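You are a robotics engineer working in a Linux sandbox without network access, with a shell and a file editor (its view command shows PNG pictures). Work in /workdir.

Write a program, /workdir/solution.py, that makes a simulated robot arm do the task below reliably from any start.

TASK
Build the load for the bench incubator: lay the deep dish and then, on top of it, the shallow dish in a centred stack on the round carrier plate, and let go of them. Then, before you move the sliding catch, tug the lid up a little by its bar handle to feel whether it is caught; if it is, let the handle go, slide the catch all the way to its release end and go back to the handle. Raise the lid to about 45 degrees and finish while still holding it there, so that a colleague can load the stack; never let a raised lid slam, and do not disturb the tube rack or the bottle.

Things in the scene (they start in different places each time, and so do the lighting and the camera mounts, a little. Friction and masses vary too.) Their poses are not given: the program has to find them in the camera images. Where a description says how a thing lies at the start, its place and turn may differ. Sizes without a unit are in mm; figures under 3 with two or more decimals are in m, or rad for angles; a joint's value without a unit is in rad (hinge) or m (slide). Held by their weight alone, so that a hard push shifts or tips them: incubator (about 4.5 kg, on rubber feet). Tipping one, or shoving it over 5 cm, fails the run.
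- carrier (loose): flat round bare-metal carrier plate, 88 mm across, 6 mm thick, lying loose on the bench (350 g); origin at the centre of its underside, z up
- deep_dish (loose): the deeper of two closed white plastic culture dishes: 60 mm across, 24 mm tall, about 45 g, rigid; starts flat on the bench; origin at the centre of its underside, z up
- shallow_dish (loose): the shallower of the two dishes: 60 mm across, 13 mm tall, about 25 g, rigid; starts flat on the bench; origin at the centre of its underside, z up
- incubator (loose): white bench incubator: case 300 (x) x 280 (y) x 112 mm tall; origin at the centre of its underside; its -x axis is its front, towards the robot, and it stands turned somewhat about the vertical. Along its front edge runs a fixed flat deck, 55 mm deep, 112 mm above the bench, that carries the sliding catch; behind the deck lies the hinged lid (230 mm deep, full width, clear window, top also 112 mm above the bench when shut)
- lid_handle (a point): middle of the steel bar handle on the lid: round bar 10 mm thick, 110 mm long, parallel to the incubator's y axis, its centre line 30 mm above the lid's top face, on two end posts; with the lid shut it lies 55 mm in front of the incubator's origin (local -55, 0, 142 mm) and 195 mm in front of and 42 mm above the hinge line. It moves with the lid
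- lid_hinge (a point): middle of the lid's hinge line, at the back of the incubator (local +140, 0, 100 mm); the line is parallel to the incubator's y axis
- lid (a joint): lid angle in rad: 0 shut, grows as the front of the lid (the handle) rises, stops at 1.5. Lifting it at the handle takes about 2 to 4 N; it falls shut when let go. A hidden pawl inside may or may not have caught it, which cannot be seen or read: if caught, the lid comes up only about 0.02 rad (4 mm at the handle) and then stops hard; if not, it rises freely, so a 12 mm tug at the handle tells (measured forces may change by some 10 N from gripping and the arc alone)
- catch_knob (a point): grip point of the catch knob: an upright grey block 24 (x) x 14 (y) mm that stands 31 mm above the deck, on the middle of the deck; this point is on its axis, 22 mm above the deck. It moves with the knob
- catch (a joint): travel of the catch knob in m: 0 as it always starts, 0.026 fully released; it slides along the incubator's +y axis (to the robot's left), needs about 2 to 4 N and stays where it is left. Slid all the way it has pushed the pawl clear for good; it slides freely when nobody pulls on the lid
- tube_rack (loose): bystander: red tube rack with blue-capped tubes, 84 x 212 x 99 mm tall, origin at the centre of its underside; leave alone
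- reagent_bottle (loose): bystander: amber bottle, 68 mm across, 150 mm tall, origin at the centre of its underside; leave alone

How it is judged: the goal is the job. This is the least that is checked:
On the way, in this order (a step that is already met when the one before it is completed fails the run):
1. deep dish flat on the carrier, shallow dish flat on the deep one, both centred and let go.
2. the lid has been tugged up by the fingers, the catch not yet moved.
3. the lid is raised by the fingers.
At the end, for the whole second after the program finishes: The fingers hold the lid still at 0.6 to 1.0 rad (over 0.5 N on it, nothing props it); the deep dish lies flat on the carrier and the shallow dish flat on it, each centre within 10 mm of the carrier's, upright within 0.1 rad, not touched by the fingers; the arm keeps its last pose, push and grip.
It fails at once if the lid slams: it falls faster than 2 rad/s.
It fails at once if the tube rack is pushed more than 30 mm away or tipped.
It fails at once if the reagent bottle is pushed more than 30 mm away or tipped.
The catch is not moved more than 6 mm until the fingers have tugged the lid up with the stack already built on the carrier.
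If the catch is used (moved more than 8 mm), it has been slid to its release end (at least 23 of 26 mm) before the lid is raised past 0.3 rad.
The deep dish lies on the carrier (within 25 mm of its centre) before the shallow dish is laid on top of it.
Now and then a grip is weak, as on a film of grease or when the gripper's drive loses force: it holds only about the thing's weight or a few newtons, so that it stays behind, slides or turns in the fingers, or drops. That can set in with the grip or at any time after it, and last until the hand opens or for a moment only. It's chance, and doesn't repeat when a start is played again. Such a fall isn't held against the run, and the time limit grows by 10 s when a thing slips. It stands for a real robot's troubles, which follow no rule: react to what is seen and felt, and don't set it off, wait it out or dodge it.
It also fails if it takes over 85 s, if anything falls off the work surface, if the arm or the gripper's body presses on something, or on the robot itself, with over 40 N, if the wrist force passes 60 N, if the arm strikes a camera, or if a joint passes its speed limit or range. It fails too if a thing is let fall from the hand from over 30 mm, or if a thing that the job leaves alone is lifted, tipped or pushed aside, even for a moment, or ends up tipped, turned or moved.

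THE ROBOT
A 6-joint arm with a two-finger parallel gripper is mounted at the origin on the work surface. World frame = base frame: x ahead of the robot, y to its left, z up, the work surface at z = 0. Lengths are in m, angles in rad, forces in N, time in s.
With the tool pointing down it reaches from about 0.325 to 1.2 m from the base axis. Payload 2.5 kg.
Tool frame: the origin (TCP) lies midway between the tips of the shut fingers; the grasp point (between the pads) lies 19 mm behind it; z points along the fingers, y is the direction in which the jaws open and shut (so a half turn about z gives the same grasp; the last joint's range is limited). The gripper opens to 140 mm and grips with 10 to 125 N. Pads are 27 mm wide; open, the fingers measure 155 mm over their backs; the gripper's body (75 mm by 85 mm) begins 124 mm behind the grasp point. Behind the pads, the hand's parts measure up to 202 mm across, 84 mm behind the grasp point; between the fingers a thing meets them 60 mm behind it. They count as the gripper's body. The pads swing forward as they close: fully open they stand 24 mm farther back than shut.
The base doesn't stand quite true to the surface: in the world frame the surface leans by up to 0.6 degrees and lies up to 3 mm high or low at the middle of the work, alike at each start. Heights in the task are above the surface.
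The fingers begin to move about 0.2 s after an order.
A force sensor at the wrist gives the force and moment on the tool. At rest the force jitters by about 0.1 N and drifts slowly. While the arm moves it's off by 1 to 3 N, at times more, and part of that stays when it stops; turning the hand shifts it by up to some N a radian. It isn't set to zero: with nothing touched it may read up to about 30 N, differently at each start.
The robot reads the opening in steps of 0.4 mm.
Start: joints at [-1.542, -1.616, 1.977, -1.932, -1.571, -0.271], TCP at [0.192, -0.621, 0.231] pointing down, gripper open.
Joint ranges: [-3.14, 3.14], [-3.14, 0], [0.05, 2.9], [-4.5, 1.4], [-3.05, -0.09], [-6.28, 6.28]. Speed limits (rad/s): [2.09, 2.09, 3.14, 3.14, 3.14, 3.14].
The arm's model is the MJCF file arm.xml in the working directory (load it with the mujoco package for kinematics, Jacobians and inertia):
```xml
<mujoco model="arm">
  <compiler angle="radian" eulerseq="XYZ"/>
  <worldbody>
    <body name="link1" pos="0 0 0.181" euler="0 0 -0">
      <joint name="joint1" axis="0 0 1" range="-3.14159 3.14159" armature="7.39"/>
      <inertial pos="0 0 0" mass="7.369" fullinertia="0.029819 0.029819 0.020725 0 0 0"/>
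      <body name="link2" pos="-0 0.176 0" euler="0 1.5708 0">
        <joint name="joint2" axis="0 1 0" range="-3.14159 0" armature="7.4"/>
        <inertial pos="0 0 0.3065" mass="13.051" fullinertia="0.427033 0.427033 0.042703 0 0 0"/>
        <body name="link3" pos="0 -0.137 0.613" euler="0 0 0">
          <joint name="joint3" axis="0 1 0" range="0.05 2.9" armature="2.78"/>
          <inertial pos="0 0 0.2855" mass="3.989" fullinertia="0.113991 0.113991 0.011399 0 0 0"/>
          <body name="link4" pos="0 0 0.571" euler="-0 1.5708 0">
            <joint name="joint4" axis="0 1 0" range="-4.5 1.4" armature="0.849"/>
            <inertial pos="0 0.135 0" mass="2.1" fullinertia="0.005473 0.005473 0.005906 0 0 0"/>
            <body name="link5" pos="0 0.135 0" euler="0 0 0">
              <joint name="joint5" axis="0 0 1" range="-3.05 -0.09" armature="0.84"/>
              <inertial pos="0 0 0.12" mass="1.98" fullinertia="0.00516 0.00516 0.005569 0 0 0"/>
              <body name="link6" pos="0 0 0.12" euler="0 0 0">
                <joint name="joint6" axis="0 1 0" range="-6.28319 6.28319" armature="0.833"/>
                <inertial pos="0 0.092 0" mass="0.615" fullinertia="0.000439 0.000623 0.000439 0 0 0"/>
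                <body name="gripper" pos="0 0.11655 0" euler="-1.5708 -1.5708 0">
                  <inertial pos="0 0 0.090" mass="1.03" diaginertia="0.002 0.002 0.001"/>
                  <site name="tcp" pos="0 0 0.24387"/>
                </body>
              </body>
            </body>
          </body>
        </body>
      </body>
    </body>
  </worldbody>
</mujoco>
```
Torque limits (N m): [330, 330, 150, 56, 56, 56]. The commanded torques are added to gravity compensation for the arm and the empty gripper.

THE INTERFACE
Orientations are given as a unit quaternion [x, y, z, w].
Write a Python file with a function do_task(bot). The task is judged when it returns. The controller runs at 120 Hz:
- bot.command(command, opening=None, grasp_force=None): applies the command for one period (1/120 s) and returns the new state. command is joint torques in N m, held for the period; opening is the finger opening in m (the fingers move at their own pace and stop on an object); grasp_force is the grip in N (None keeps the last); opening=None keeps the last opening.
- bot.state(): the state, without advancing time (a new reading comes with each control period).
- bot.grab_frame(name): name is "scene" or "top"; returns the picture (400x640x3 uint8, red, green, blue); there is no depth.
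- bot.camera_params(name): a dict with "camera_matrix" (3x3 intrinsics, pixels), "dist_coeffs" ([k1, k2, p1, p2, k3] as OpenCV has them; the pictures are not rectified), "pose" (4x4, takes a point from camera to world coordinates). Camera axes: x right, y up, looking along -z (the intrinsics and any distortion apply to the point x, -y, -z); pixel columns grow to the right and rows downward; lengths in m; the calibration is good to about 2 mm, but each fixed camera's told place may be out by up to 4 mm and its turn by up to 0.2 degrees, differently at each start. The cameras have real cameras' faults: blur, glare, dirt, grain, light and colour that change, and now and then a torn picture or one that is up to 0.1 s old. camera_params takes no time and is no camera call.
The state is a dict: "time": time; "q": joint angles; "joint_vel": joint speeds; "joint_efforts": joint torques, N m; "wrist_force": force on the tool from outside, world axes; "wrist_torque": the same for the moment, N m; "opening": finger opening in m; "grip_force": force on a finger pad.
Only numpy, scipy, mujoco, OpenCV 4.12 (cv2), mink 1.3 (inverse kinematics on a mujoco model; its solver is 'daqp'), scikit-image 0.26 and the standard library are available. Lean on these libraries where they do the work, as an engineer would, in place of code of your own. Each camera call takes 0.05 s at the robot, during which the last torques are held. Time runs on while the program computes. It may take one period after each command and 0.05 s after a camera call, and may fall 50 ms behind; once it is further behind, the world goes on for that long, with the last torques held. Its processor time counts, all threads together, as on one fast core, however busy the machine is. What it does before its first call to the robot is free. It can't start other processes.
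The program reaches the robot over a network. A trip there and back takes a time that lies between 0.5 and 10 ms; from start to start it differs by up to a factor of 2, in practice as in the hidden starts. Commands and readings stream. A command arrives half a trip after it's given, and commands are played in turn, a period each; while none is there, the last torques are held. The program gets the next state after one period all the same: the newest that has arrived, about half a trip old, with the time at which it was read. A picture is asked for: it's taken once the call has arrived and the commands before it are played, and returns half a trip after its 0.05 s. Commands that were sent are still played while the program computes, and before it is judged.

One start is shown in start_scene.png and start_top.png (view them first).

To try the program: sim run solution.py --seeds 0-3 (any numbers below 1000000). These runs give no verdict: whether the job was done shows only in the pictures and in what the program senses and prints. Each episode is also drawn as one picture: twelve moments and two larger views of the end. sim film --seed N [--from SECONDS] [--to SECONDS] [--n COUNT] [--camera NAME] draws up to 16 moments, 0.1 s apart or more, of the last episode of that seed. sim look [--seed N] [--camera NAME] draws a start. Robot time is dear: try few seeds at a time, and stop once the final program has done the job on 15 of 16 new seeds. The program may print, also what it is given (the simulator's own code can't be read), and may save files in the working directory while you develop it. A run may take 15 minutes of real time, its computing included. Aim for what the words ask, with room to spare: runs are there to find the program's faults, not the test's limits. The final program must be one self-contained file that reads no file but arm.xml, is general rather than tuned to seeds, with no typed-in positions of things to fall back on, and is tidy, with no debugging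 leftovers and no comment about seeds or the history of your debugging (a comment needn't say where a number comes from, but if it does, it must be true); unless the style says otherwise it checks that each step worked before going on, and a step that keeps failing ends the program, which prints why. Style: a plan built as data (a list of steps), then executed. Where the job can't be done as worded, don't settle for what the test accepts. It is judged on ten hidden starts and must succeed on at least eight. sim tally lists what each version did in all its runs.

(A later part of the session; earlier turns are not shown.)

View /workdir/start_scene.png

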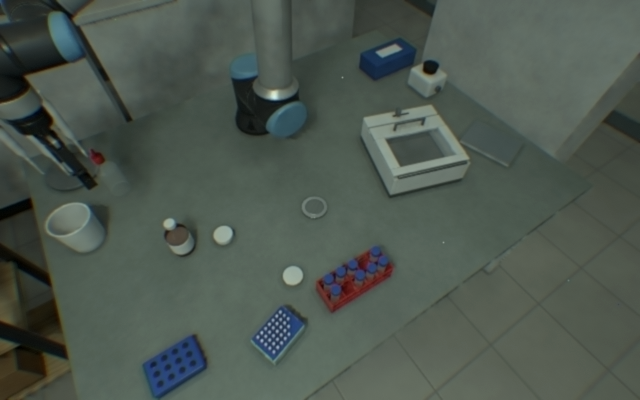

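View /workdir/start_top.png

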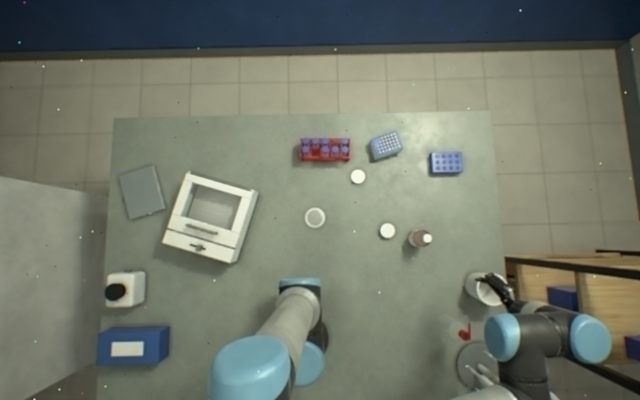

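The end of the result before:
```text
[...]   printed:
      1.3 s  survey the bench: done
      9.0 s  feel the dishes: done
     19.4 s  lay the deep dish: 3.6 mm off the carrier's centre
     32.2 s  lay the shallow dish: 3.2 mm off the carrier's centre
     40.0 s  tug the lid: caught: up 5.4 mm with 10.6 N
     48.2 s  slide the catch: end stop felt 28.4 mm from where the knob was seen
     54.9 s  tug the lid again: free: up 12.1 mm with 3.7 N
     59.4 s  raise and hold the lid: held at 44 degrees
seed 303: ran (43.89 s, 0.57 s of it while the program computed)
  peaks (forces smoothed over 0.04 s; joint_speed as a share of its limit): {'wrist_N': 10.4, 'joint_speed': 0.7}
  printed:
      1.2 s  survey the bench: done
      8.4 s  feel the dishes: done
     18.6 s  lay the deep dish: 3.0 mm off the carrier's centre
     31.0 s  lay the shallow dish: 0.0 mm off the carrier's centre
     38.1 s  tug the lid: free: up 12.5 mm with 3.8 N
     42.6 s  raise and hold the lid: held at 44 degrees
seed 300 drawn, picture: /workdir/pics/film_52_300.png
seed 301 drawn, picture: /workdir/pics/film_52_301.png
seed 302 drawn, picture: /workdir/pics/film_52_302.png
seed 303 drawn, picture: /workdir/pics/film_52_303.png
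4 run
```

```bash
cd /workdir; sim run solution.py --seeds 304-307 | grep -v "drawn\|survey the bench: done\|dishes: done"; cat > ends.py <<'E'
import cv2,numpy as np,glob,sys,os
r=[]
for s in range(int(sys.argv[1]),int(sys.argv[2])+1):
    im=cv2.imread(max(glob.glob(f'pics/film_*_{s}.png'),key=os.path.getmtime))
    a=cv2.resize(im[830:970,255:395],(330,330),interpolation=cv2.INTER_CUBIC); b=cv2.resize(im[740:1030,680:1130],(512,330),interpolation=cv2.INTER_CUBIC)
    x=np.hstack([a,b]); cv2.putText(x,str(s),(5,20),0,.7,(0,255,255),2); r.append(x)
cv2.imwrite('pics/b.png',np.vstack([np.hstack(r[k:k+2]) for k in range(0,len(r),2)]))
E
python ends.py 300 307
```

View /workdir/pics/b.png

```text
seed 304: ran (70.82 s, 0.75 s of it while the program computed)
  peaks (forces smoothed over 0.04 s; joint_speed as a share of its limit): {'wrist_N': 13.86, 'joint_speed': 0.8}
  printed:
     11.8 s  lay the deep dish: failed, the deep dish has slipped out of the fingers
     31.4 s  lay the deep dish: 1.4 mm off the carrier's centre
     42.8 s  lay the shallow dish: 0.0 mm off the carrier's centre
     50.1 s  tug the lid: caught: up 5.5 mm with 10.5 N
     58.3 s  slide the catch: end stop felt 26.3 mm from where the knob was seen
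     65.0 s  tug the lid again: free: up 12.2 mm with 3.5 N
     69.5 s  raise and hold the lid: held at 44 degrees
seed 305: ran (57.38 s, 0.62 s of it while the program computed)
  peaks (forces smoothed over 0.04 s; joint_speed as a share of its limit): {'wrist_N': 13.46, 'joint_speed': 0.81}
  printed:
     18.2 s  lay the deep dish: 1.0 mm off the carrier's centre
     29.3 s  lay the shallow dish: 1.0 mm off the carrier's centre
     36.6 s  tug the lid: caught: up 5.4 mm with 10.8 N
     44.8 s  slide the catch: end stop felt 24.8 mm from where the knob was seen
     51.6 s  tug the lid again: free: up 11.8 mm with 3.9 N
     56.1 s  raise and hold the lid: held at 44 degrees
seed 306: ran (45.39 s, 0.61 s of it while the program computed)
  peaks (forces smoothed over 0.04 s; joint_speed as a share of its limit): {'wrist_N': 9.75, 'joint_speed': 0.81}
  printed:
     21.2 s  lay the deep dish: 2.2 mm off the carrier's centre
     32.3 s  lay the shallow dish: 1.0 mm off the carrier's centre
     39.6 s  tug the lid: free: up 12.8 mm with 3.2 N
     44.1 s  raise and hold the lid: held at 44 degrees
seed 307: ran (58.57 s, 0.59 s of it while the program computed)
  peaks (forces smoothed over 0.04 s; joint_speed as a share of its limit): {'wrist_N': 13.36, 'joint_speed': 0.8}
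  printed:
     18.3 s  lay the deep dish: 2.2 mm off the carrier's centre
     30.2 s  lay the shallow dish: 2.2 mm off the carrier's centre
     37.9 s  tug the lid: caught: up 5.5 mm with 10.7 N
     46.0 s  slide the catch: end stop felt 25.6 mm from where the knob was seen
     52.8 s  tug the lid again: free: up 12.5 mm with 3.3 N
     57.3 s  raise and hold the lid: held at 44 degrees
4 run
```

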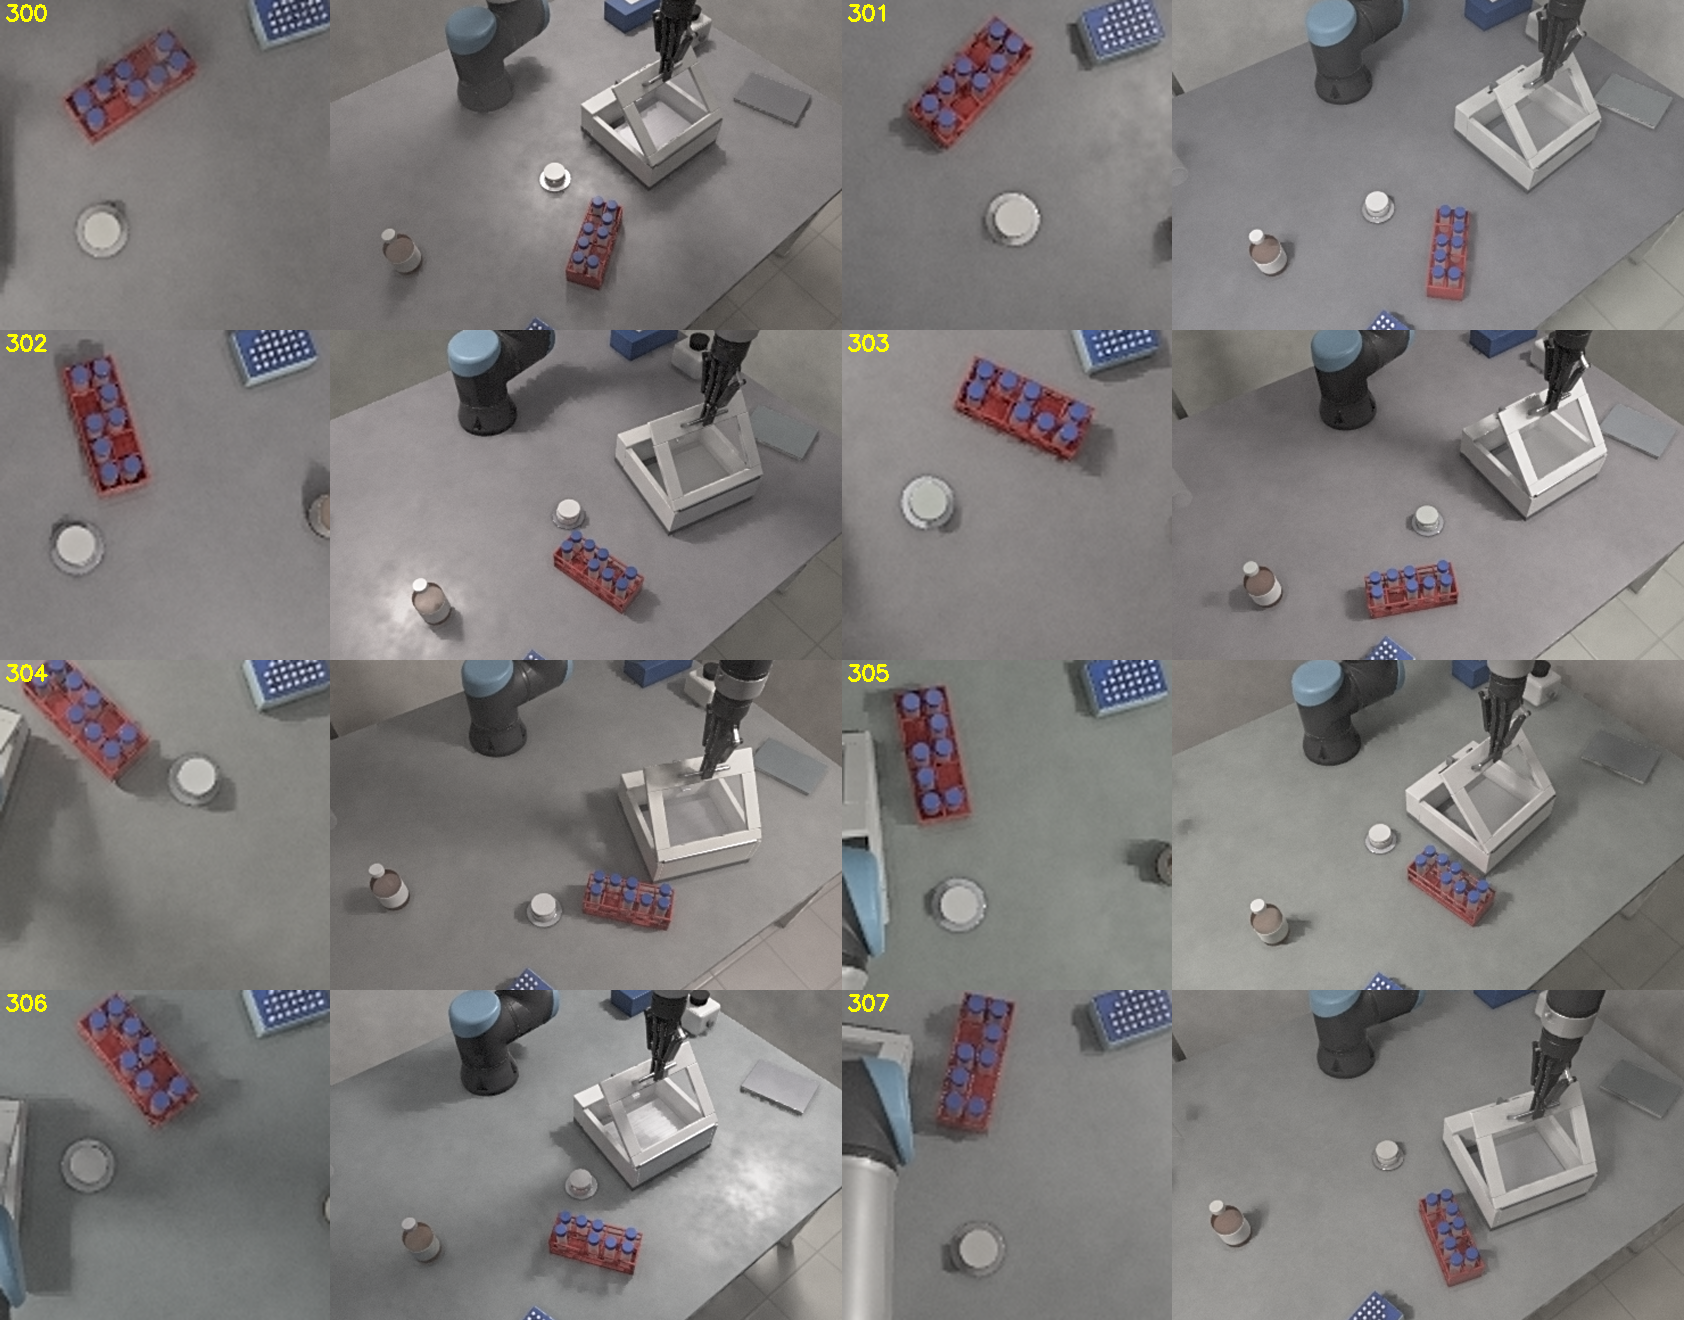

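```bash
cd /workdir; sed -n '1,/^# -* arm/p' solution.py; python - <<'E'
import ast,re
s=open('solution.py').read(); t=ast.parse(s)
names=set()
for n in ast.walk(t):
    if isinstance(n,(ast.FunctionDef,ast.ClassDef)): names.add(n.name)
    if isinstance(n,ast.Name) and isinstance(n.ctx,ast.Store): names.add(n.id)
    if isinstance(n,ast.alias): names.add(n.asname or n.name)
print('used once:',[n for n in names if len(re.findall(r'\b%s\b'%n,s))<2], len(s.splitlines()))
E
```

```text
"""Stack two culture dishes on the carrier plate, then open the incubator's lid and hold it.

Things are found by matching their outlines in both cameras' pictures, redrawn as plan views.
The arm runs under Cartesian impedance control with the hand pointing down; heights, the
pawl and the catch's end stop are found by feel.  PLAN, at the end, lists the steps.
"""
from collections import Counter, deque
from dataclasses import dataclass
from functools import partial
from itertools import pairwise, product
from typing import Callable

import cv2
import mujoco
import numpy as np
from scipy import interpolate, linalg, ndimage, optimize
from scipy.spatial.transform import Rotation
from skimage.feature import peak_local_max

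cv2.setNumThreads(1)

# Sizes of things (m).  Points on the incubator are in its own frame.
DISH_RADIUS = 0.030
DISH_HEIGHT = {"deep": 0.024, "shallow": 0.013}
OTHER = {"deep": "shallow", "shallow": "deep"}
CARRIER_RADIUS, CARRIER_INNER_RADIUS, CARRIER_HEIGHT = 0.044, 0.032, 0.006
BOTTLE_RADIUS, BOTTLE_CAP_RADIUS, BOTTLE_SHOULDER, BOTTLE_HEIGHT = 0.034, 0.016, 0.110, 0.150
RACK_HEIGHT = 0.099
CASE_HALF, CASE_HEIGHT = np.array([0.150, 0.140]), 0.112
HANDLE = np.array([-0.055, 0.0, 0.142])
HINGE = np.array([0.140, 0.0, 0.100])
KNOB = np.array([-0.1225, -0.013, 0.134])
BAR_THICKNESS, KNOB_THICKNESS, CATCH_TRAVEL = 0.010, 0.014, 0.026


class StepFailed(Exception):
    """A step did not have the effect it should have had."""


def require(condition, complaint):
    if not condition:
        raise StepFailed(complaint)


def rot2(angle):
    c, s = np.cos(angle), np.sin(angle)
    return np.array([[c, -s], [s, c]])


def heading(angle):
    return np.array([np.cos(angle), np.sin(angle)])


def distance(a, b):
    return np.linalg.norm(a - b)


# ------------------------------------------------------------------------------------ vision

CAMERAS = ("top", "scene")
CAMERA_TRUST = np.array([0.6, 0.4])  # the oblique view suffers more from calibration errors
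ON_CARRIER = 0.030                   # a dish this near its centre is seen against the carrier


@dataclass
class Grid:
    """A level raster: cell (i, j) lies at corner + step * (i, j)."""
    corner: np.ndarray
    step: float
    shape: tuple

    @classmethod
    def around(cls, centre, half, step):
        n = round(half / step)
        return cls(np.asarray(centre) - n * step, step, (2 * n + 1, 2 * n + 1))

    def xy(self, cells):
        return self.corner + self.step * np.asarray(cells)

    def distance_from(self, xy):
        i, j = np.ogrid[:self.shape[0], :self.shape[1]]
        x, y = self.corner - xy
        return np.hypot(x + self.step * i, y + self.step * j)

    def peak(self, score):
        return self.xy(np.unravel_index(score.argmax(), score.shape)), score.max()

    def peak_near(self, score, xy, radius):
        return self.peak(np.where(self.distance_from(xy) < radius, score, -1))


# The part of the bench that is searched: what lies ahead of the robot and in its reach.
BENCH = Grid(np.array([0.22, -0.66]), 0.003, (240, 440))
COARSE = Grid(BENCH.corner, 0.006, (120, 220))


@dataclass
class Outline:
    """Edge points of a level face, with normals that point to the brighter side."""
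    points: np.ndarray
    normals: np.ndarray
    signed: np.ndarray  # False where either side may be the brighter one

    @classmethod
    def circle(cls, radius, bright="inside", facing=0.0, degrees=360):
        outward = heading(facing + np.radians(np.arange(2.5, degrees, 5) - degrees / 2)).T
        return cls(radius * outward, outward if bright == "outside" else -outward,
                   np.full(len(outward), bright != "either"))

    @classmethod
    def lines(cls, *lines):
        """Each line runs from (x0, y0) to (x1, y1) with the brighter side on its left."""
        ends = np.reshape(lines, (-1, 2, 2))
        along = ends[:, 1] - ends[:, 0]
        left = along @ rot2(np.pi / 2).T / np.linalg.norm(along, axis=1, keepdims=True)
        share = np.linspace(0.05, 0.95, 40)[:, None, None]
        points = (ends[:, 0] + share * along).reshape(-1, 2)
        return cls(points, np.tile(left, (len(share), 1)), np.full(len(points), True))

    def __add__(self, other):
        return Outline(*map(np.concatenate, zip(vars(self).values(), vars(other).values())))

    def turned(self, yaw):
        return Outline(self.points @ rot2(yaw).T, self.normals @ rot2(yaw).T, self.signed)

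    def match(self, edges, grid):
        """How well (up to 1) the edges agree with this outline centred on each cell."""
        cells = np.round(self.points / grid.step).astype(int)
        half = np.abs(cells).max()
        score = np.zeros(grid.shape, np.float32)
        normals = self.normals @ (1, 1j)
        unsigned = edges ** 2 / (np.abs(edges) + 1e-6)  # doubling the angle drops the sign
        for chosen, field, wanted in ((self.signed, edges, normals),
                                      (~self.signed, unsigned, normals ** 2)):
            if chosen.any():
                kernel = np.zeros((2 * half + 1, 2 * half + 1), np.complex64)
                np.add.at(kernel, tuple((cells[chosen] + half).T), wanted[chosen] / len(cells))
                for part in (np.real, np.imag):
                    score += cv2.filter2D(part(field).astype(np.float32), -1, part(kernel).copy(),
                                          borderType=cv2.BORDER_CONSTANT)
        return score


INCUBATOR_TOP = Outline.lines(
    (-0.150, 0.140, -0.150, -0.140), (-0.150, -0.140, 0.140, -0.140),    # front, right side
    (0.140, 0.140, -0.150, 0.140), (0.139, -0.140, 0.139, 0.140),        # left side, back of lid
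    (-0.089, 0.140, -0.089, -0.140), (-0.096, -0.140, -0.096, 0.140),    # gap behind the deck
    (-0.029, -0.104, -0.029, 0.104), (0.110, 0.104, 0.110, -0.104),      # window
    (-0.029, 0.104, 0.110, 0.104), (0.110, -0.104, -0.029, -0.104))


def far_edge(radius, bright, slant):
    """The stretch of a disc's edge along which its wall is turned away from the camera."""
    return Outline.circle(radius, bright, np.arctan2(-slant[1], -slant[0]), 240)


def carrier_top(slant):
    return (far_edge(CARRIER_RADIUS, "either", slant)
            + Outline.circle(CARRIER_INNER_RADIUS, "outside"))


def is_oblique(slant):
    """Whether a dish's wall shows as a dark band; from higher up it only blurs the near edge."""
    return np.linalg.norm(slant) > 0.42


def dish_top(slant, bright="inside"):
    far = far_edge(DISH_RADIUS, bright, slant)
    near = Outline.circle(DISH_RADIUS, "inside", np.arctan2(slant[1], slant[0]), 120)
    return far + near if is_oblique(slant) else far


class View:
    """One camera's averaged picture, which can be redrawn as a plan view of any level."""

    def __init__(self, frames, params):
        self.params = params
        self.offset = np.zeros(2)  # correction to the camera's told place
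        detail = [np.diff(np.log(f[::2, :, 1] + np.float32(10))).ravel() for f in frames]
        odd_one = np.nan_to_num(np.corrcoef(detail)).sum(axis=0).argmin()  # torn, if any is
        self.colour = np.delete(frames, odd_one, axis=0).mean(axis=0, dtype=np.float32)
        self.grey = self.colour.mean(axis=2)

    @property
    def position(self):
        return self.params["pose"][:3, 3] + np.append(self.offset, 0)

    def plan(self, image, grid, z):
        to_camera = np.diag([1.0, -1.0, -1.0]) @ self.params["pose"][:3, :3].T
        cell_to_ray = to_camera @ np.column_stack(
            [(0, grid.step, 0), (grid.step, 0, 0), np.append(grid.corner, z) - self.position])
        maps = cv2.initUndistortRectifyMap(
            self.params["camera_matrix"], self.params["dist_coeffs"], np.linalg.inv(cell_to_ray),
            np.eye(3), grid.shape[::-1], cv2.CV_32FC1)
        return cv2.remap(image, *maps, cv2.INTER_CUBIC, borderMode=cv2.BORDER_REPLICATE)

    def slant(self, xy, z):
        """How far the point seen at xy on level z moves per metre that the level is raised."""
        return (self.position[:2] - xy) / (self.position[2] - z)

    def tint(self):
        """Each pixel's excess of red and of blue over green, relative to the bench around it."""
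        colour = np.log(cv2.GaussianBlur(self.colour, (0, 0), 0.8) + 12)
        excess = colour[..., [0, 2]] - colour[..., [1]]
        bench = ndimage.median_filter(excess[::8, ::8], (11, 11, 1))
        return excess - cv2.resize(bench, excess.shape[1::-1])

    def edges(self, grid, z):
        """Brightness gradient as a complex number, scaled to length 1 where it is distinct."""
        gx, gy = np.gradient(cv2.GaussianBlur(self.plan(self.grey, grid, z), (0, 0), 0.7))
        size = np.hypot(gx, gy)
        noise = 3 * cv2.GaussianBlur(np.minimum(size, 2 * np.median(size)), (0, 0), 10) + 0.05
        return (gx + 1j * gy) / np.hypot(size, noise)

    def fit(self, outline, xy, z, yaw=None):
        """Refine an outline's place (and turn, if given).  Returns xy, yaw and a 0..1 quality."""
        grid = Grid.around(xy, np.linalg.norm(outline.points, axis=1).max() + 0.025, 0.001)
        plan = self.plan(self.grey, grid, z)
        for reach in (5, 4, 3):
            shape = outline.turned(yaw or 0.0)
            steps = np.arange(-reach, reach + 0.1, 0.25)
            cells = (((shape.points + xy - grid.corner) / grid.step)[:, None]
                     + steps[:, None] * shape.normals[:, None])
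            profiles = ndimage.map_coordinates(plan, np.moveaxis(cells, 2, 0), order=1)
            slope = np.gradient(ndimage.uniform_filter1d(profiles, 5, axis=1), axis=1)
            slope = np.where(shape.signed[:, None], slope, np.abs(slope))
            crests = slope * (slope == ndimage.maximum_filter1d(slope, 9, axis=1))
            crests[:, [0, -1]] = 0
            best = (crests * np.exp(-(steps / reach) ** 2)).argmax(axis=1)
            offset, strength = steps[best], np.maximum(crests[np.arange(len(best)), best], 0)
            found = strength > 0
            weight = found * np.clip(strength / max(np.median(strength), 1e-3), 0, 1)
            # Unknowns, in mm: shift, the swelling of bright areas by blur, turn at 100 mm.
            columns = [*shape.normals.T, np.ones(len(offset))]
            if yaw is not None:
                columns.append(10 * np.sum(shape.points @ rot2(np.pi / 2).T * shape.normals, 1))
            design = np.column_stack(columns)
            prior = np.diag([0.05, 0.05, 1.0, 0.05][:len(columns)])
            rows = np.vstack([weight[:, None] * design, prior])
            wanted = np.append(weight * offset, np.zeros(len(prior)))
            move = optimize.least_squares(lambda v: rows @ v - wanted, np.zeros(len(prior)),
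                                          jac=lambda v: rows.copy(), loss="soft_l1", f_scale=0.5,
                                          xtol=1e-3, ftol=1e-3).x
            xy = xy + move[:2] / 1000
            if yaw is not None:
                yaw += move[3] / 100
        return xy, yaw, np.mean(found & (np.abs(design @ move - offset) < 1.5))


@dataclass
class Sighting:
    """A level face as the cameras see it: an uncorrected ray each, through xy on that level."""
    level: float
    xy: np.ndarray
    slant: np.ndarray
    quality: np.ndarray
    yaw: float = 0.0

    @classmethod
    def from_fits(cls, views, fits, level):
        xy, yaws, quality = map(np.array, zip(*fits))
        slant = np.array([view.slant(p, level) for view, p in zip(views, xy)])
        sighting = cls(level, xy - [view.offset for view in views], slant, quality)
        if yaws[0] is not None:
            sighting.yaw = sighting.weights @ yaws
        return sighting

    @classmethod
    def of_disc(cls, views, top, scores, xy, level):
        """Fit a disc's top face, starting from each camera's best match near xy."""
        fits = []
        for view, score in zip(views, scores):
            start, agreement = BENCH.peak_near(score, xy, 0.010)
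            place, _, quality = view.fit(top(view.slant(xy, level)), start, level)
            fits.append((place, None, quality * np.clip(agreement / 0.6, 0, 1)))
        return cls.from_fits(views, fits, level)

    @property
    def weights(self):
        weights = CAMERA_TRUST * (self.quality ** 10 + 1e-12)
        return weights / weights.sum()

    def rays_at(self, z):
        return self.xy + (z - self.level) * self.slant


class Calibration:
    """Each camera's error on the bench, learnt from the other camera and from the arm."""

    def __init__(self):
        self.offset = np.zeros((len(CAMERAS), 2))
        self.covariance = 0.003 ** 2 * np.eye(2)

    def correct(self, views):
        for view, offset in zip(views, self.offset):
            view.offset = offset.copy()

    def place(self, sighting, z):
        return sighting.weights @ (sighting.rays_at(z) + self.offset)

    def height(self, sighting):
        """The level on which the cameras' rays come closest."""
        gap = np.subtract(*(sighting.xy + self.offset))
        closing = np.subtract(*sighting.slant)
        return sighting.level - gap @ closing / (closing @ closing)

    def align_cameras(self, sightings, heights):
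        gaps = [np.subtract(*s.rays_at(z)) for s, z in zip(sightings, heights)]
        gap = np.average(gaps, axis=0, weights=[s.quality.min() ** 6 + 1e-9 for s in sightings])
        self.offset = np.outer([-CAMERA_TRUST[1], CAMERA_TRUST[0]], gap)

    def learn_from_placing(self, miss, pick_yaw, place_yaw):
        """Kalman update from how far a dish is seen from where the hand put it.

        The jaws centre a dish; along the pads it keeps the error with which it was picked.
        """
        effect = np.outer(heading(place_yaw + np.pi / 2), heading(pick_yaw + np.pi / 2)) - np.eye(2)
        spread = effect @ self.covariance @ effect.T + 0.001 ** 2 * np.eye(2)
        if miss @ np.linalg.solve(spread, miss) < 4 ** 2:  # beyond that, the dish has slid
            gain = self.covariance @ effect.T @ np.linalg.inv(spread)
            self.offset += gain @ miss
            self.covariance = (np.eye(2) - gain @ effect) @ self.covariance


def joint_score(scores):
    """Mean of the cameras' score maps, allowing for the errors in their calibration."""
    return np.mean([0.8 * ndimage.maximum_filter(s, 5) + 0.2 * s for s in scores], axis=0)


def find_incubator(views):
    """The incubator's top face; its front is towards the robot."""
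    edges = [view.edges(COARSE, CASE_HEIGHT) for view in views]
    both = np.mean(edges, axis=0)
    (xy, _), yaw = max(((COARSE.peak(INCUBATOR_TOP.turned(yaw).match(both, COARSE)), yaw)
                        for yaw in np.radians(np.arange(-78, 79, 3))), key=lambda hit: hit[0][1])
    fits = []
    for view, own in zip(views, edges):
        start, _ = COARSE.peak_near(INCUBATOR_TOP.turned(yaw).match(own, COARSE), xy, 0.025)
        fits.append(view.fit(INCUBATOR_TOP, start, CASE_HEIGHT, yaw))
    sighting = Sighting.from_fits(views, fits, CASE_HEIGHT)
    require(sighting.quality.max() > 0.5, "the incubator is not to be seen")
    return sighting


def find_coloured_things(views, tints):
    """Height map of what is vividly coloured in both views: the tube rack and other racks."""
    vivid = [cv2.GaussianBlur(tint.max(axis=2), (0, 0), 1.0) for tint in tints]
    limits = [0.35 * np.percentile(view.plan(v, COARSE, 0.05), 99) for view, v in zip(views, vivid)]
    heights = np.zeros(COARSE.shape)
    for z in np.linspace(0.019, RACK_HEIGHT, 5):
        inside = np.all([view.plan(v, COARSE, z) > limit
                         for view, v, limit in zip(views, vivid, limits)], axis=0)
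        heights[ndimage.binary_opening(inside, iterations=2)] = min(z + 0.02, RACK_HEIGHT)
    return heights


def find_bottle(views, tints, free):
    """The bottle's place, from its white cap above an amber shoulder."""
    cap = joint_score([Outline.circle(BOTTLE_CAP_RADIUS).match(view.edges(BENCH, BOTTLE_HEIGHT),
                                                                BENCH) for view in views])
    amber = np.mean([cv2.GaussianBlur(view.plan(tint[..., 0] - tint[..., 1], BENCH,
                                                BOTTLE_SHOULDER), (0, 0), 4)
                     for view, tint in zip(views, tints)], axis=0)
    xy, score = BENCH.peak(free * (cap + 3 * np.minimum(amber, 0.1)))
    require(score > 0.7, "the bottle is not to be seen")
    return xy


def find_carrier(views, free):
    edges = [view.edges(BENCH, CARRIER_HEIGHT) for view in views]
    rim = Outline.circle(CARRIER_RADIUS, "either")
    xy, score = BENCH.peak(free * joint_score([rim.match(own, BENCH) for own in edges]))
    require(score > 0.5, "the carrier is not to be seen")
    rings = rim + Outline.circle(CARRIER_INNER_RADIUS, "outside")
    return Sighting.of_disc(views, carrier_top, [rings.match(own, BENCH) for own in edges], xy,
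                            CARRIER_HEIGHT)


def find_dishes(views, free, levels, threshold, count):
    """Dish tops near any of the given levels that stand out bright from the bench."""
    rim = Outline.circle(DISH_RADIUS)
    scores = [[rim.match(view.edges(BENCH, z), BENCH) for view in views] for z in levels]
    joint = free * np.array([joint_score(pair) for pair in scores])
    sightings = []
    for i, j in peak_local_max(joint.max(axis=0), min_distance=10, threshold_abs=threshold,
                               num_peaks=count):
        k = joint[:, i, j].argmax()
        sightings.append(Sighting.of_disc(views, dish_top, scores[k], BENCH.xy((i, j)), levels[k]))
    return sightings


def find_on_carrier(views, carrier_xy, z):
    """The likeliest place of a dish top on a given level above the carrier.

    The bare metal may outshine the dish, so look for a plain disc with any edge around it.
    """
    grid = Grid.around(carrier_xy, 0.075, 0.001)
    radius = Grid.around((0, 0), 0.024, grid.step).distance_from(np.zeros(2))
    inside = ((radius > 0.018) & (radius < 0.024)).astype(float)
    scores = []
    for view in views:
        gx, gy = np.gradient(cv2.GaussianBlur(view.plan(view.grey, grid, z), (0, 0), 1.0))
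        size = np.hypot(gx, gy)
        edges = (gx + 1j * gy) / np.hypot(size, 0.6 * np.percentile(size, 90) + 0.02)
        slant = view.slant(carrier_xy, z)
        rim = (dish_top(slant, "either") if is_oblique(slant)
               else Outline.circle(DISH_RADIUS, "either"))
        scores.append(rim.match(edges, grid)
                      - cv2.filter2D(np.abs(edges), -1, inside / inside.sum()))
    score = cv2.GaussianBlur(np.mean(scores, axis=0), (0, 0), 1.0)
    score -= 0.15 * (grid.distance_from(carrier_xy) / ON_CARRIER) ** 2  # far off is less likely
    xy, _ = grid.peak_near(score, carrier_xy, ON_CARRIER + 0.005)
    return Sighting.from_fits(views, [(xy, None, 1.0)] * len(views), z)


# --------------------------------------------------------------------------------------- arm
used once: ['do_task', '__add__'] 1106
```

```bash
cd /workdir; for r in 308-311 312-315; do sim run solution.py --seeds $r | grep -v "drawn\|survey the bench: done\|dishes: done"; done; python ends.py 308 315
```

View /workdir/pics/b.png

```text
seed 308: ran (68.58 s, 0.66 s of it while the program computed)
  peaks (forces smoothed over 0.04 s; joint_speed as a share of its limit): {'wrist_N': 13.09, 'joint_speed': 0.77}
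  printed:
     11.5 s  lay the deep dish: failed, the deep dish has slipped out of the fingers
     30.2 s  lay the deep dish: 2.2 mm off the carrier's centre
     40.6 s  lay the shallow dish: 1.4 mm off the carrier's centre
     47.8 s  tug the lid: caught: up 5.5 mm with 10.5 N
     56.0 s  slide the catch: end stop felt 29.9 mm from where the knob was seen
     62.8 s  tug the lid again: free: up 12.3 mm with 3.4 N
     67.3 s  raise and hold the lid: held at 44 degrees
seed 309: ran (59.27 s, 0.53 s of it while the program computed)
  peaks (forces smoothed over 0.04 s; joint_speed as a share of its limit): {'wrist_N': 13.14, 'joint_speed': 0.81}
  printed:
     19.1 s  lay the deep dish: 2.2 mm off the carrier's centre
     30.7 s  lay the shallow dish: 2.8 mm off the carrier's centre
     38.5 s  tug the lid: caught: up 5.5 mm with 10.8 N
     46.7 s  slide the catch: end stop felt 27.7 mm from where the knob was seen
     53.5 s  tug the lid again: free: up 11.7 mm with 3.9 N
     58.0 s  raise and hold the lid: held at 44 degrees
seed 310: ran (57.75 s, 0.59 s of it while the program computed)
  peaks (forces smoothed over 0.04 s; joint_speed as a share of its limit): {'wrist_N': 12.93, 'joint_speed': 0.74}
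  printed:
     18.4 s  lay the deep dish: 1.4 mm off the carrier's centre
     29.6 s  lay the shallow dish: 1.0 mm off the carrier's centre
     37.0 s  tug the lid: caught: up 5.5 mm with 10.6 N
     45.2 s  slide the catch: end stop felt 29.2 mm from where the knob was seen
     52.0 s  tug the lid again: free: up 12.7 mm with 3.0 N
     56.5 s  raise and hold the lid: held at 44 degrees
seed 311: ran (68.69 s, 0.68 s of it while the program computed)
  peaks (forces smoothed over 0.04 s; joint_speed as a share of its limit): {'wrist_N': 13.06, 'joint_speed': 0.72}
  printed:
     18.6 s  lay the deep dish: failed, the deep dish is not seated; it lies 5.4 mm off the carrier's centre
     29.9 s  lay the deep dish: 1.0 mm off the carrier's centre
     40.6 s  lay the shallow dish: 1.4 mm off the carrier's centre
     48.0 s  tug the lid: caught: up 5.4 mm with 10.7 N
     56.2 s  slide the catch: end stop felt 24.9 mm from where the knob was seen
     62.9 s  tug the lid again: free: up 12.6 mm with 3.0 N
     67.4 s  raise and hold the lid: held at 44 degrees
4 run
seed 312: ran (54.28 s, 0.78 s of it while the program computed)
  peaks (forces smoothed over 0.04 s; joint_speed as a share of its limit): {'wrist_N': 10.55, 'joint_speed': 0.8}
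  printed:
     18.7 s  lay the deep dish: failed, the deep dish is not seated; it lies 6.7 mm off the carrier's centre
     29.8 s  lay the deep dish: 0.0 mm off the carrier's centre
     40.7 s  lay the shallow dish: 2.2 mm off the carrier's centre
     48.5 s  tug the lid: free: up 12.4 mm with 3.7 N
     53.0 s  raise and hold the lid: held at 44 degrees
seed 313: ran (44.4 s, 0.67 s of it while the program computed)
  peaks (forces smoothed over 0.04 s; joint_speed as a share of its limit): {'wrist_N': 9.32, 'joint_speed': 0.8}
  printed:
     19.6 s  lay the deep dish: 4.0 mm off the carrier's centre
     31.0 s  lay the shallow dish: 1.0 mm off the carrier's centre
     38.6 s  tug the lid: free: up 11.9 mm with 4.1 N
     43.1 s  raise and hold the lid: held at 44 degrees
seed 314: ran (62.46 s, 0.55 s of it while the program computed)
  peaks (forces smoothed over 0.04 s; joint_speed as a share of its limit): {'wrist_N': 13.25, 'joint_speed': 0.68}
  printed:
     18.2 s  lay the deep dish: 1.0 mm off the carrier's centre
     33.2 s  lay the shallow dish: 1.0 mm off the carrier's centre
     41.7 s  tug the lid: caught: up 5.5 mm with 10.6 N
     49.9 s  slide the catch: end stop felt 27.6 mm from where the knob was seen
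     56.7 s  tug the lid again: free: up 12.8 mm with 3.0 N
     61.2 s  raise and hold the lid: held at 44 degrees
seed 315: ran (56.42 s, 0.77 s of it while the program computed)
  peaks (forces smoothed over 0.04 s; joint_speed as a share of its limit): {'wrist_N': 9.46, 'joint_speed': 0.7}
  printed:
     20.7 s  lay the deep dish: 3.6 mm off the carrier's centre
     25.2 s  lay the shallow dish: failed, the shallow dish has slipped out of the fingers
     29.1 s  lay the deep dish: it lies in its place
     42.5 s  lay the shallow dish: 2.2 mm off the carrier's centre
     50.6 s  tug the lid: free: up 13.0 mm with 3.8 N
     55.1 s  raise and hold the lid: held at 44 degrees
4 run
```

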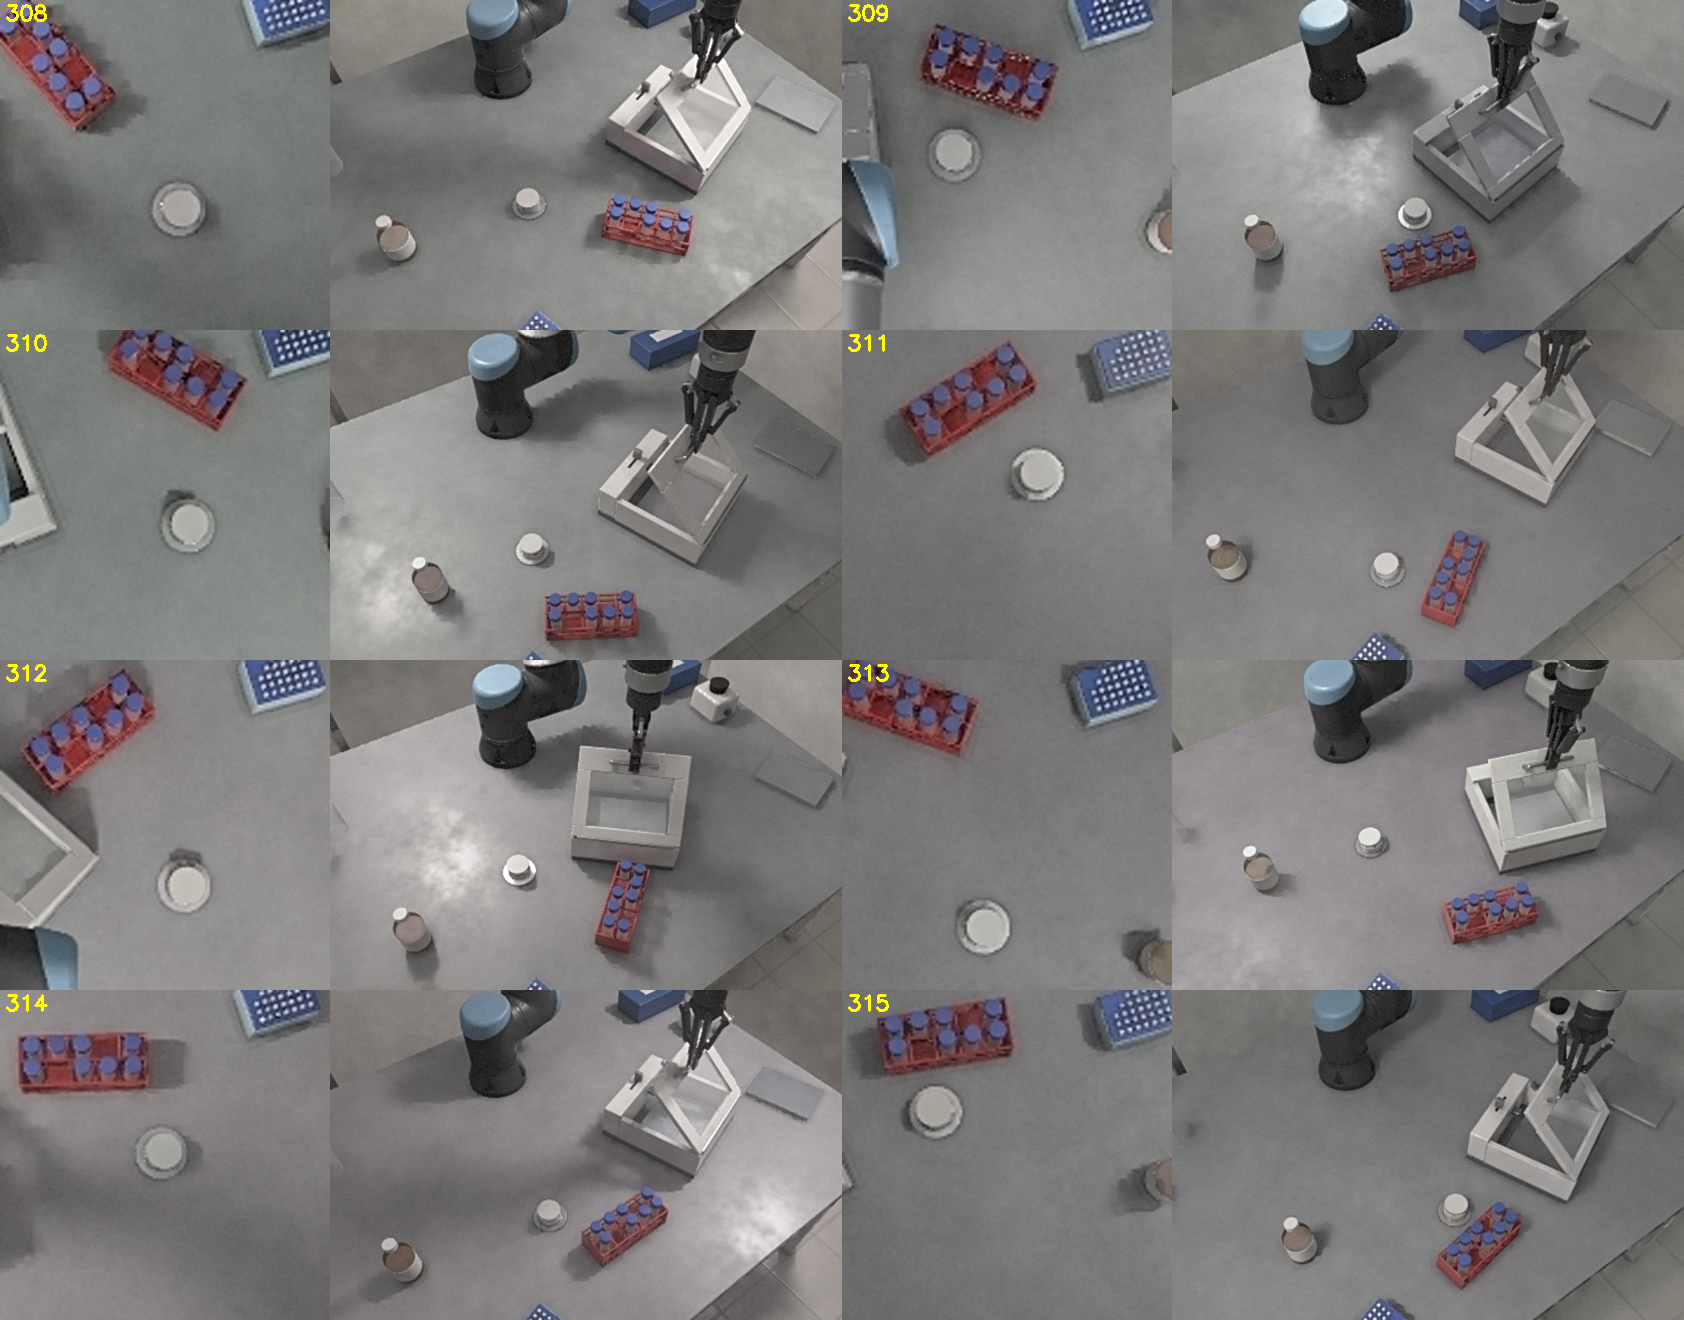

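```bash
cd /workdir; sim film --seed 315 --from 24.2 --to 29 --n 8; sim tally | tail -30; mkdir -p dev_tools; for f in *.py; do [ $f != solution.py ] && mv $f dev_tools/; done; rm -rf __pycache__; ls; cp $(ls -t pics/part_*315* | head -1) pics/b.png
```

View /workdir/pics/b.png

```text
picture: /workdir/pics/part_2_315.png
versions 1-2: 24 runs
version 3, ident.py: 1 runs, on seeds 0; peak wrist force 4 N, highest fall 0 mm, largest shift of a thing to be left alone 0 mm
version 4, dev.py: 1 runs, on seeds 1; peak wrist force 19 N, highest fall 0 mm, largest shift of a thing to be left alone 0 mm
version 5, dev.py: 3 runs, on seeds 6,11,23; peak wrist force 15 N, highest fall 0 mm, largest shift of a thing to be left alone 0 mm
version 6, dev.py: 4 runs, on seeds 7-10; peak wrist force 14 N, highest fall 0 mm, largest shift of a thing to be left alone 0 mm
version 7, dev.py: 2 runs, on seeds 12-13; peak wrist force 21 N, highest fall 12 mm, largest shift of a thing to be left alone 0 mm
version 8, dev.py: 1 runs, on seeds 7; peak wrist force 22 N, highest fall 0 mm, largest shift of a thing to be left alone 0 mm
version 9, dev.py: 1 runs, on seeds 23; peak wrist force 13 N, highest fall 0 mm, largest shift of a thing to be left alone 0 mm
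version 10, solution.py: 4 runs, on seeds 100-103; peak wrist force 14 N, highest fall 0 mm, largest shift of a thing to be left alone 0 mm
version 11, dev.py: 2 runs, on seeds 100,103; peak wrist force 8 N, highest fall 0 mm, largest shift of a thing to be left alone 0 mm
version 12, solution.py: 4 runs, on seeds 200-203; peak wrist force 15 N, highest fall 0 mm, largest shift of a thing to be left alone 0 mm
version 13, dev.py: 1 runs, on seeds 202; peak wrist force 9 N, highest fall 0 mm, largest shift of a thing to be left alone 0 mm
version 14, solution.py as it stands: 16 runs, on seeds 300-315; peak wrist force 14 N, highest fall 0 mm, largest shift of a thing to be left alone 0 mm
arm.xml
data
dev_tools
pics
solution.py
start_scene.png
start_top.png
```

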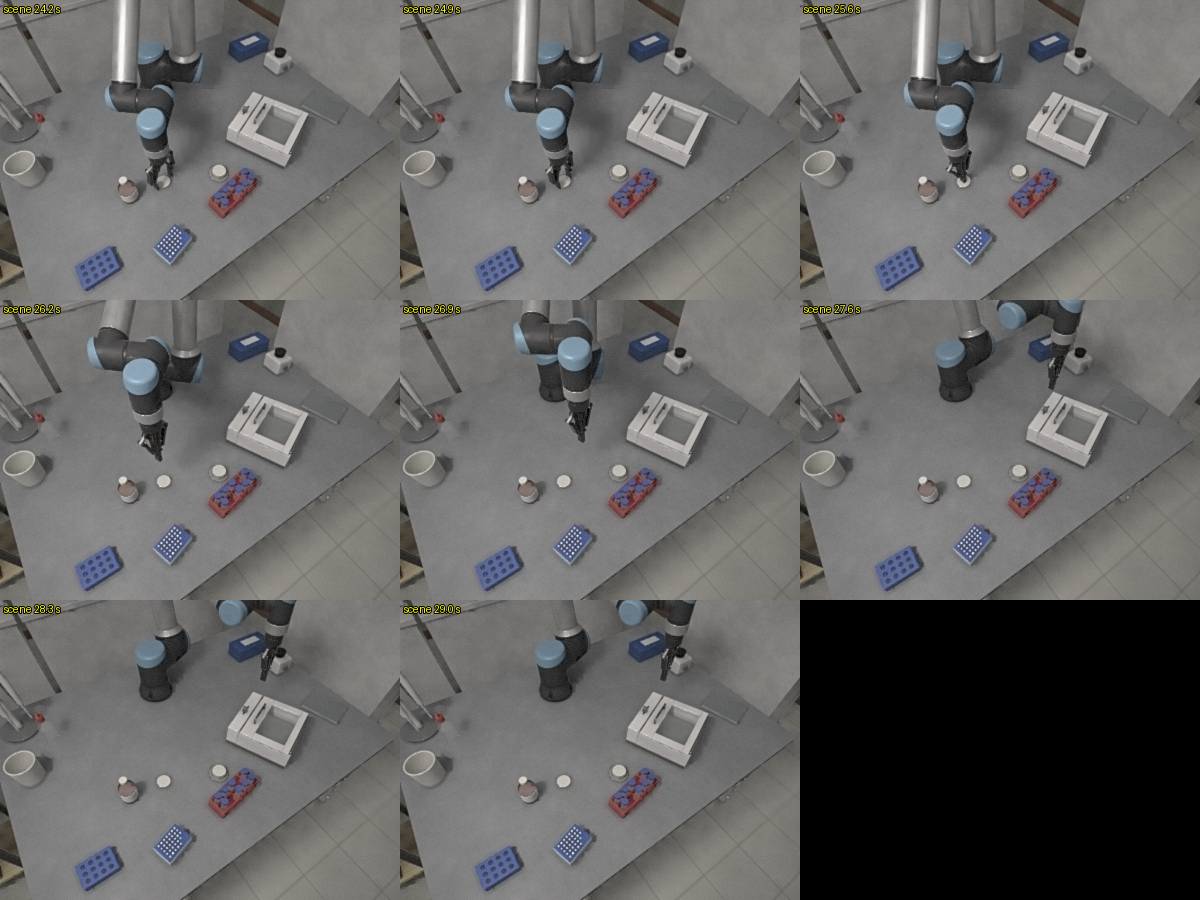

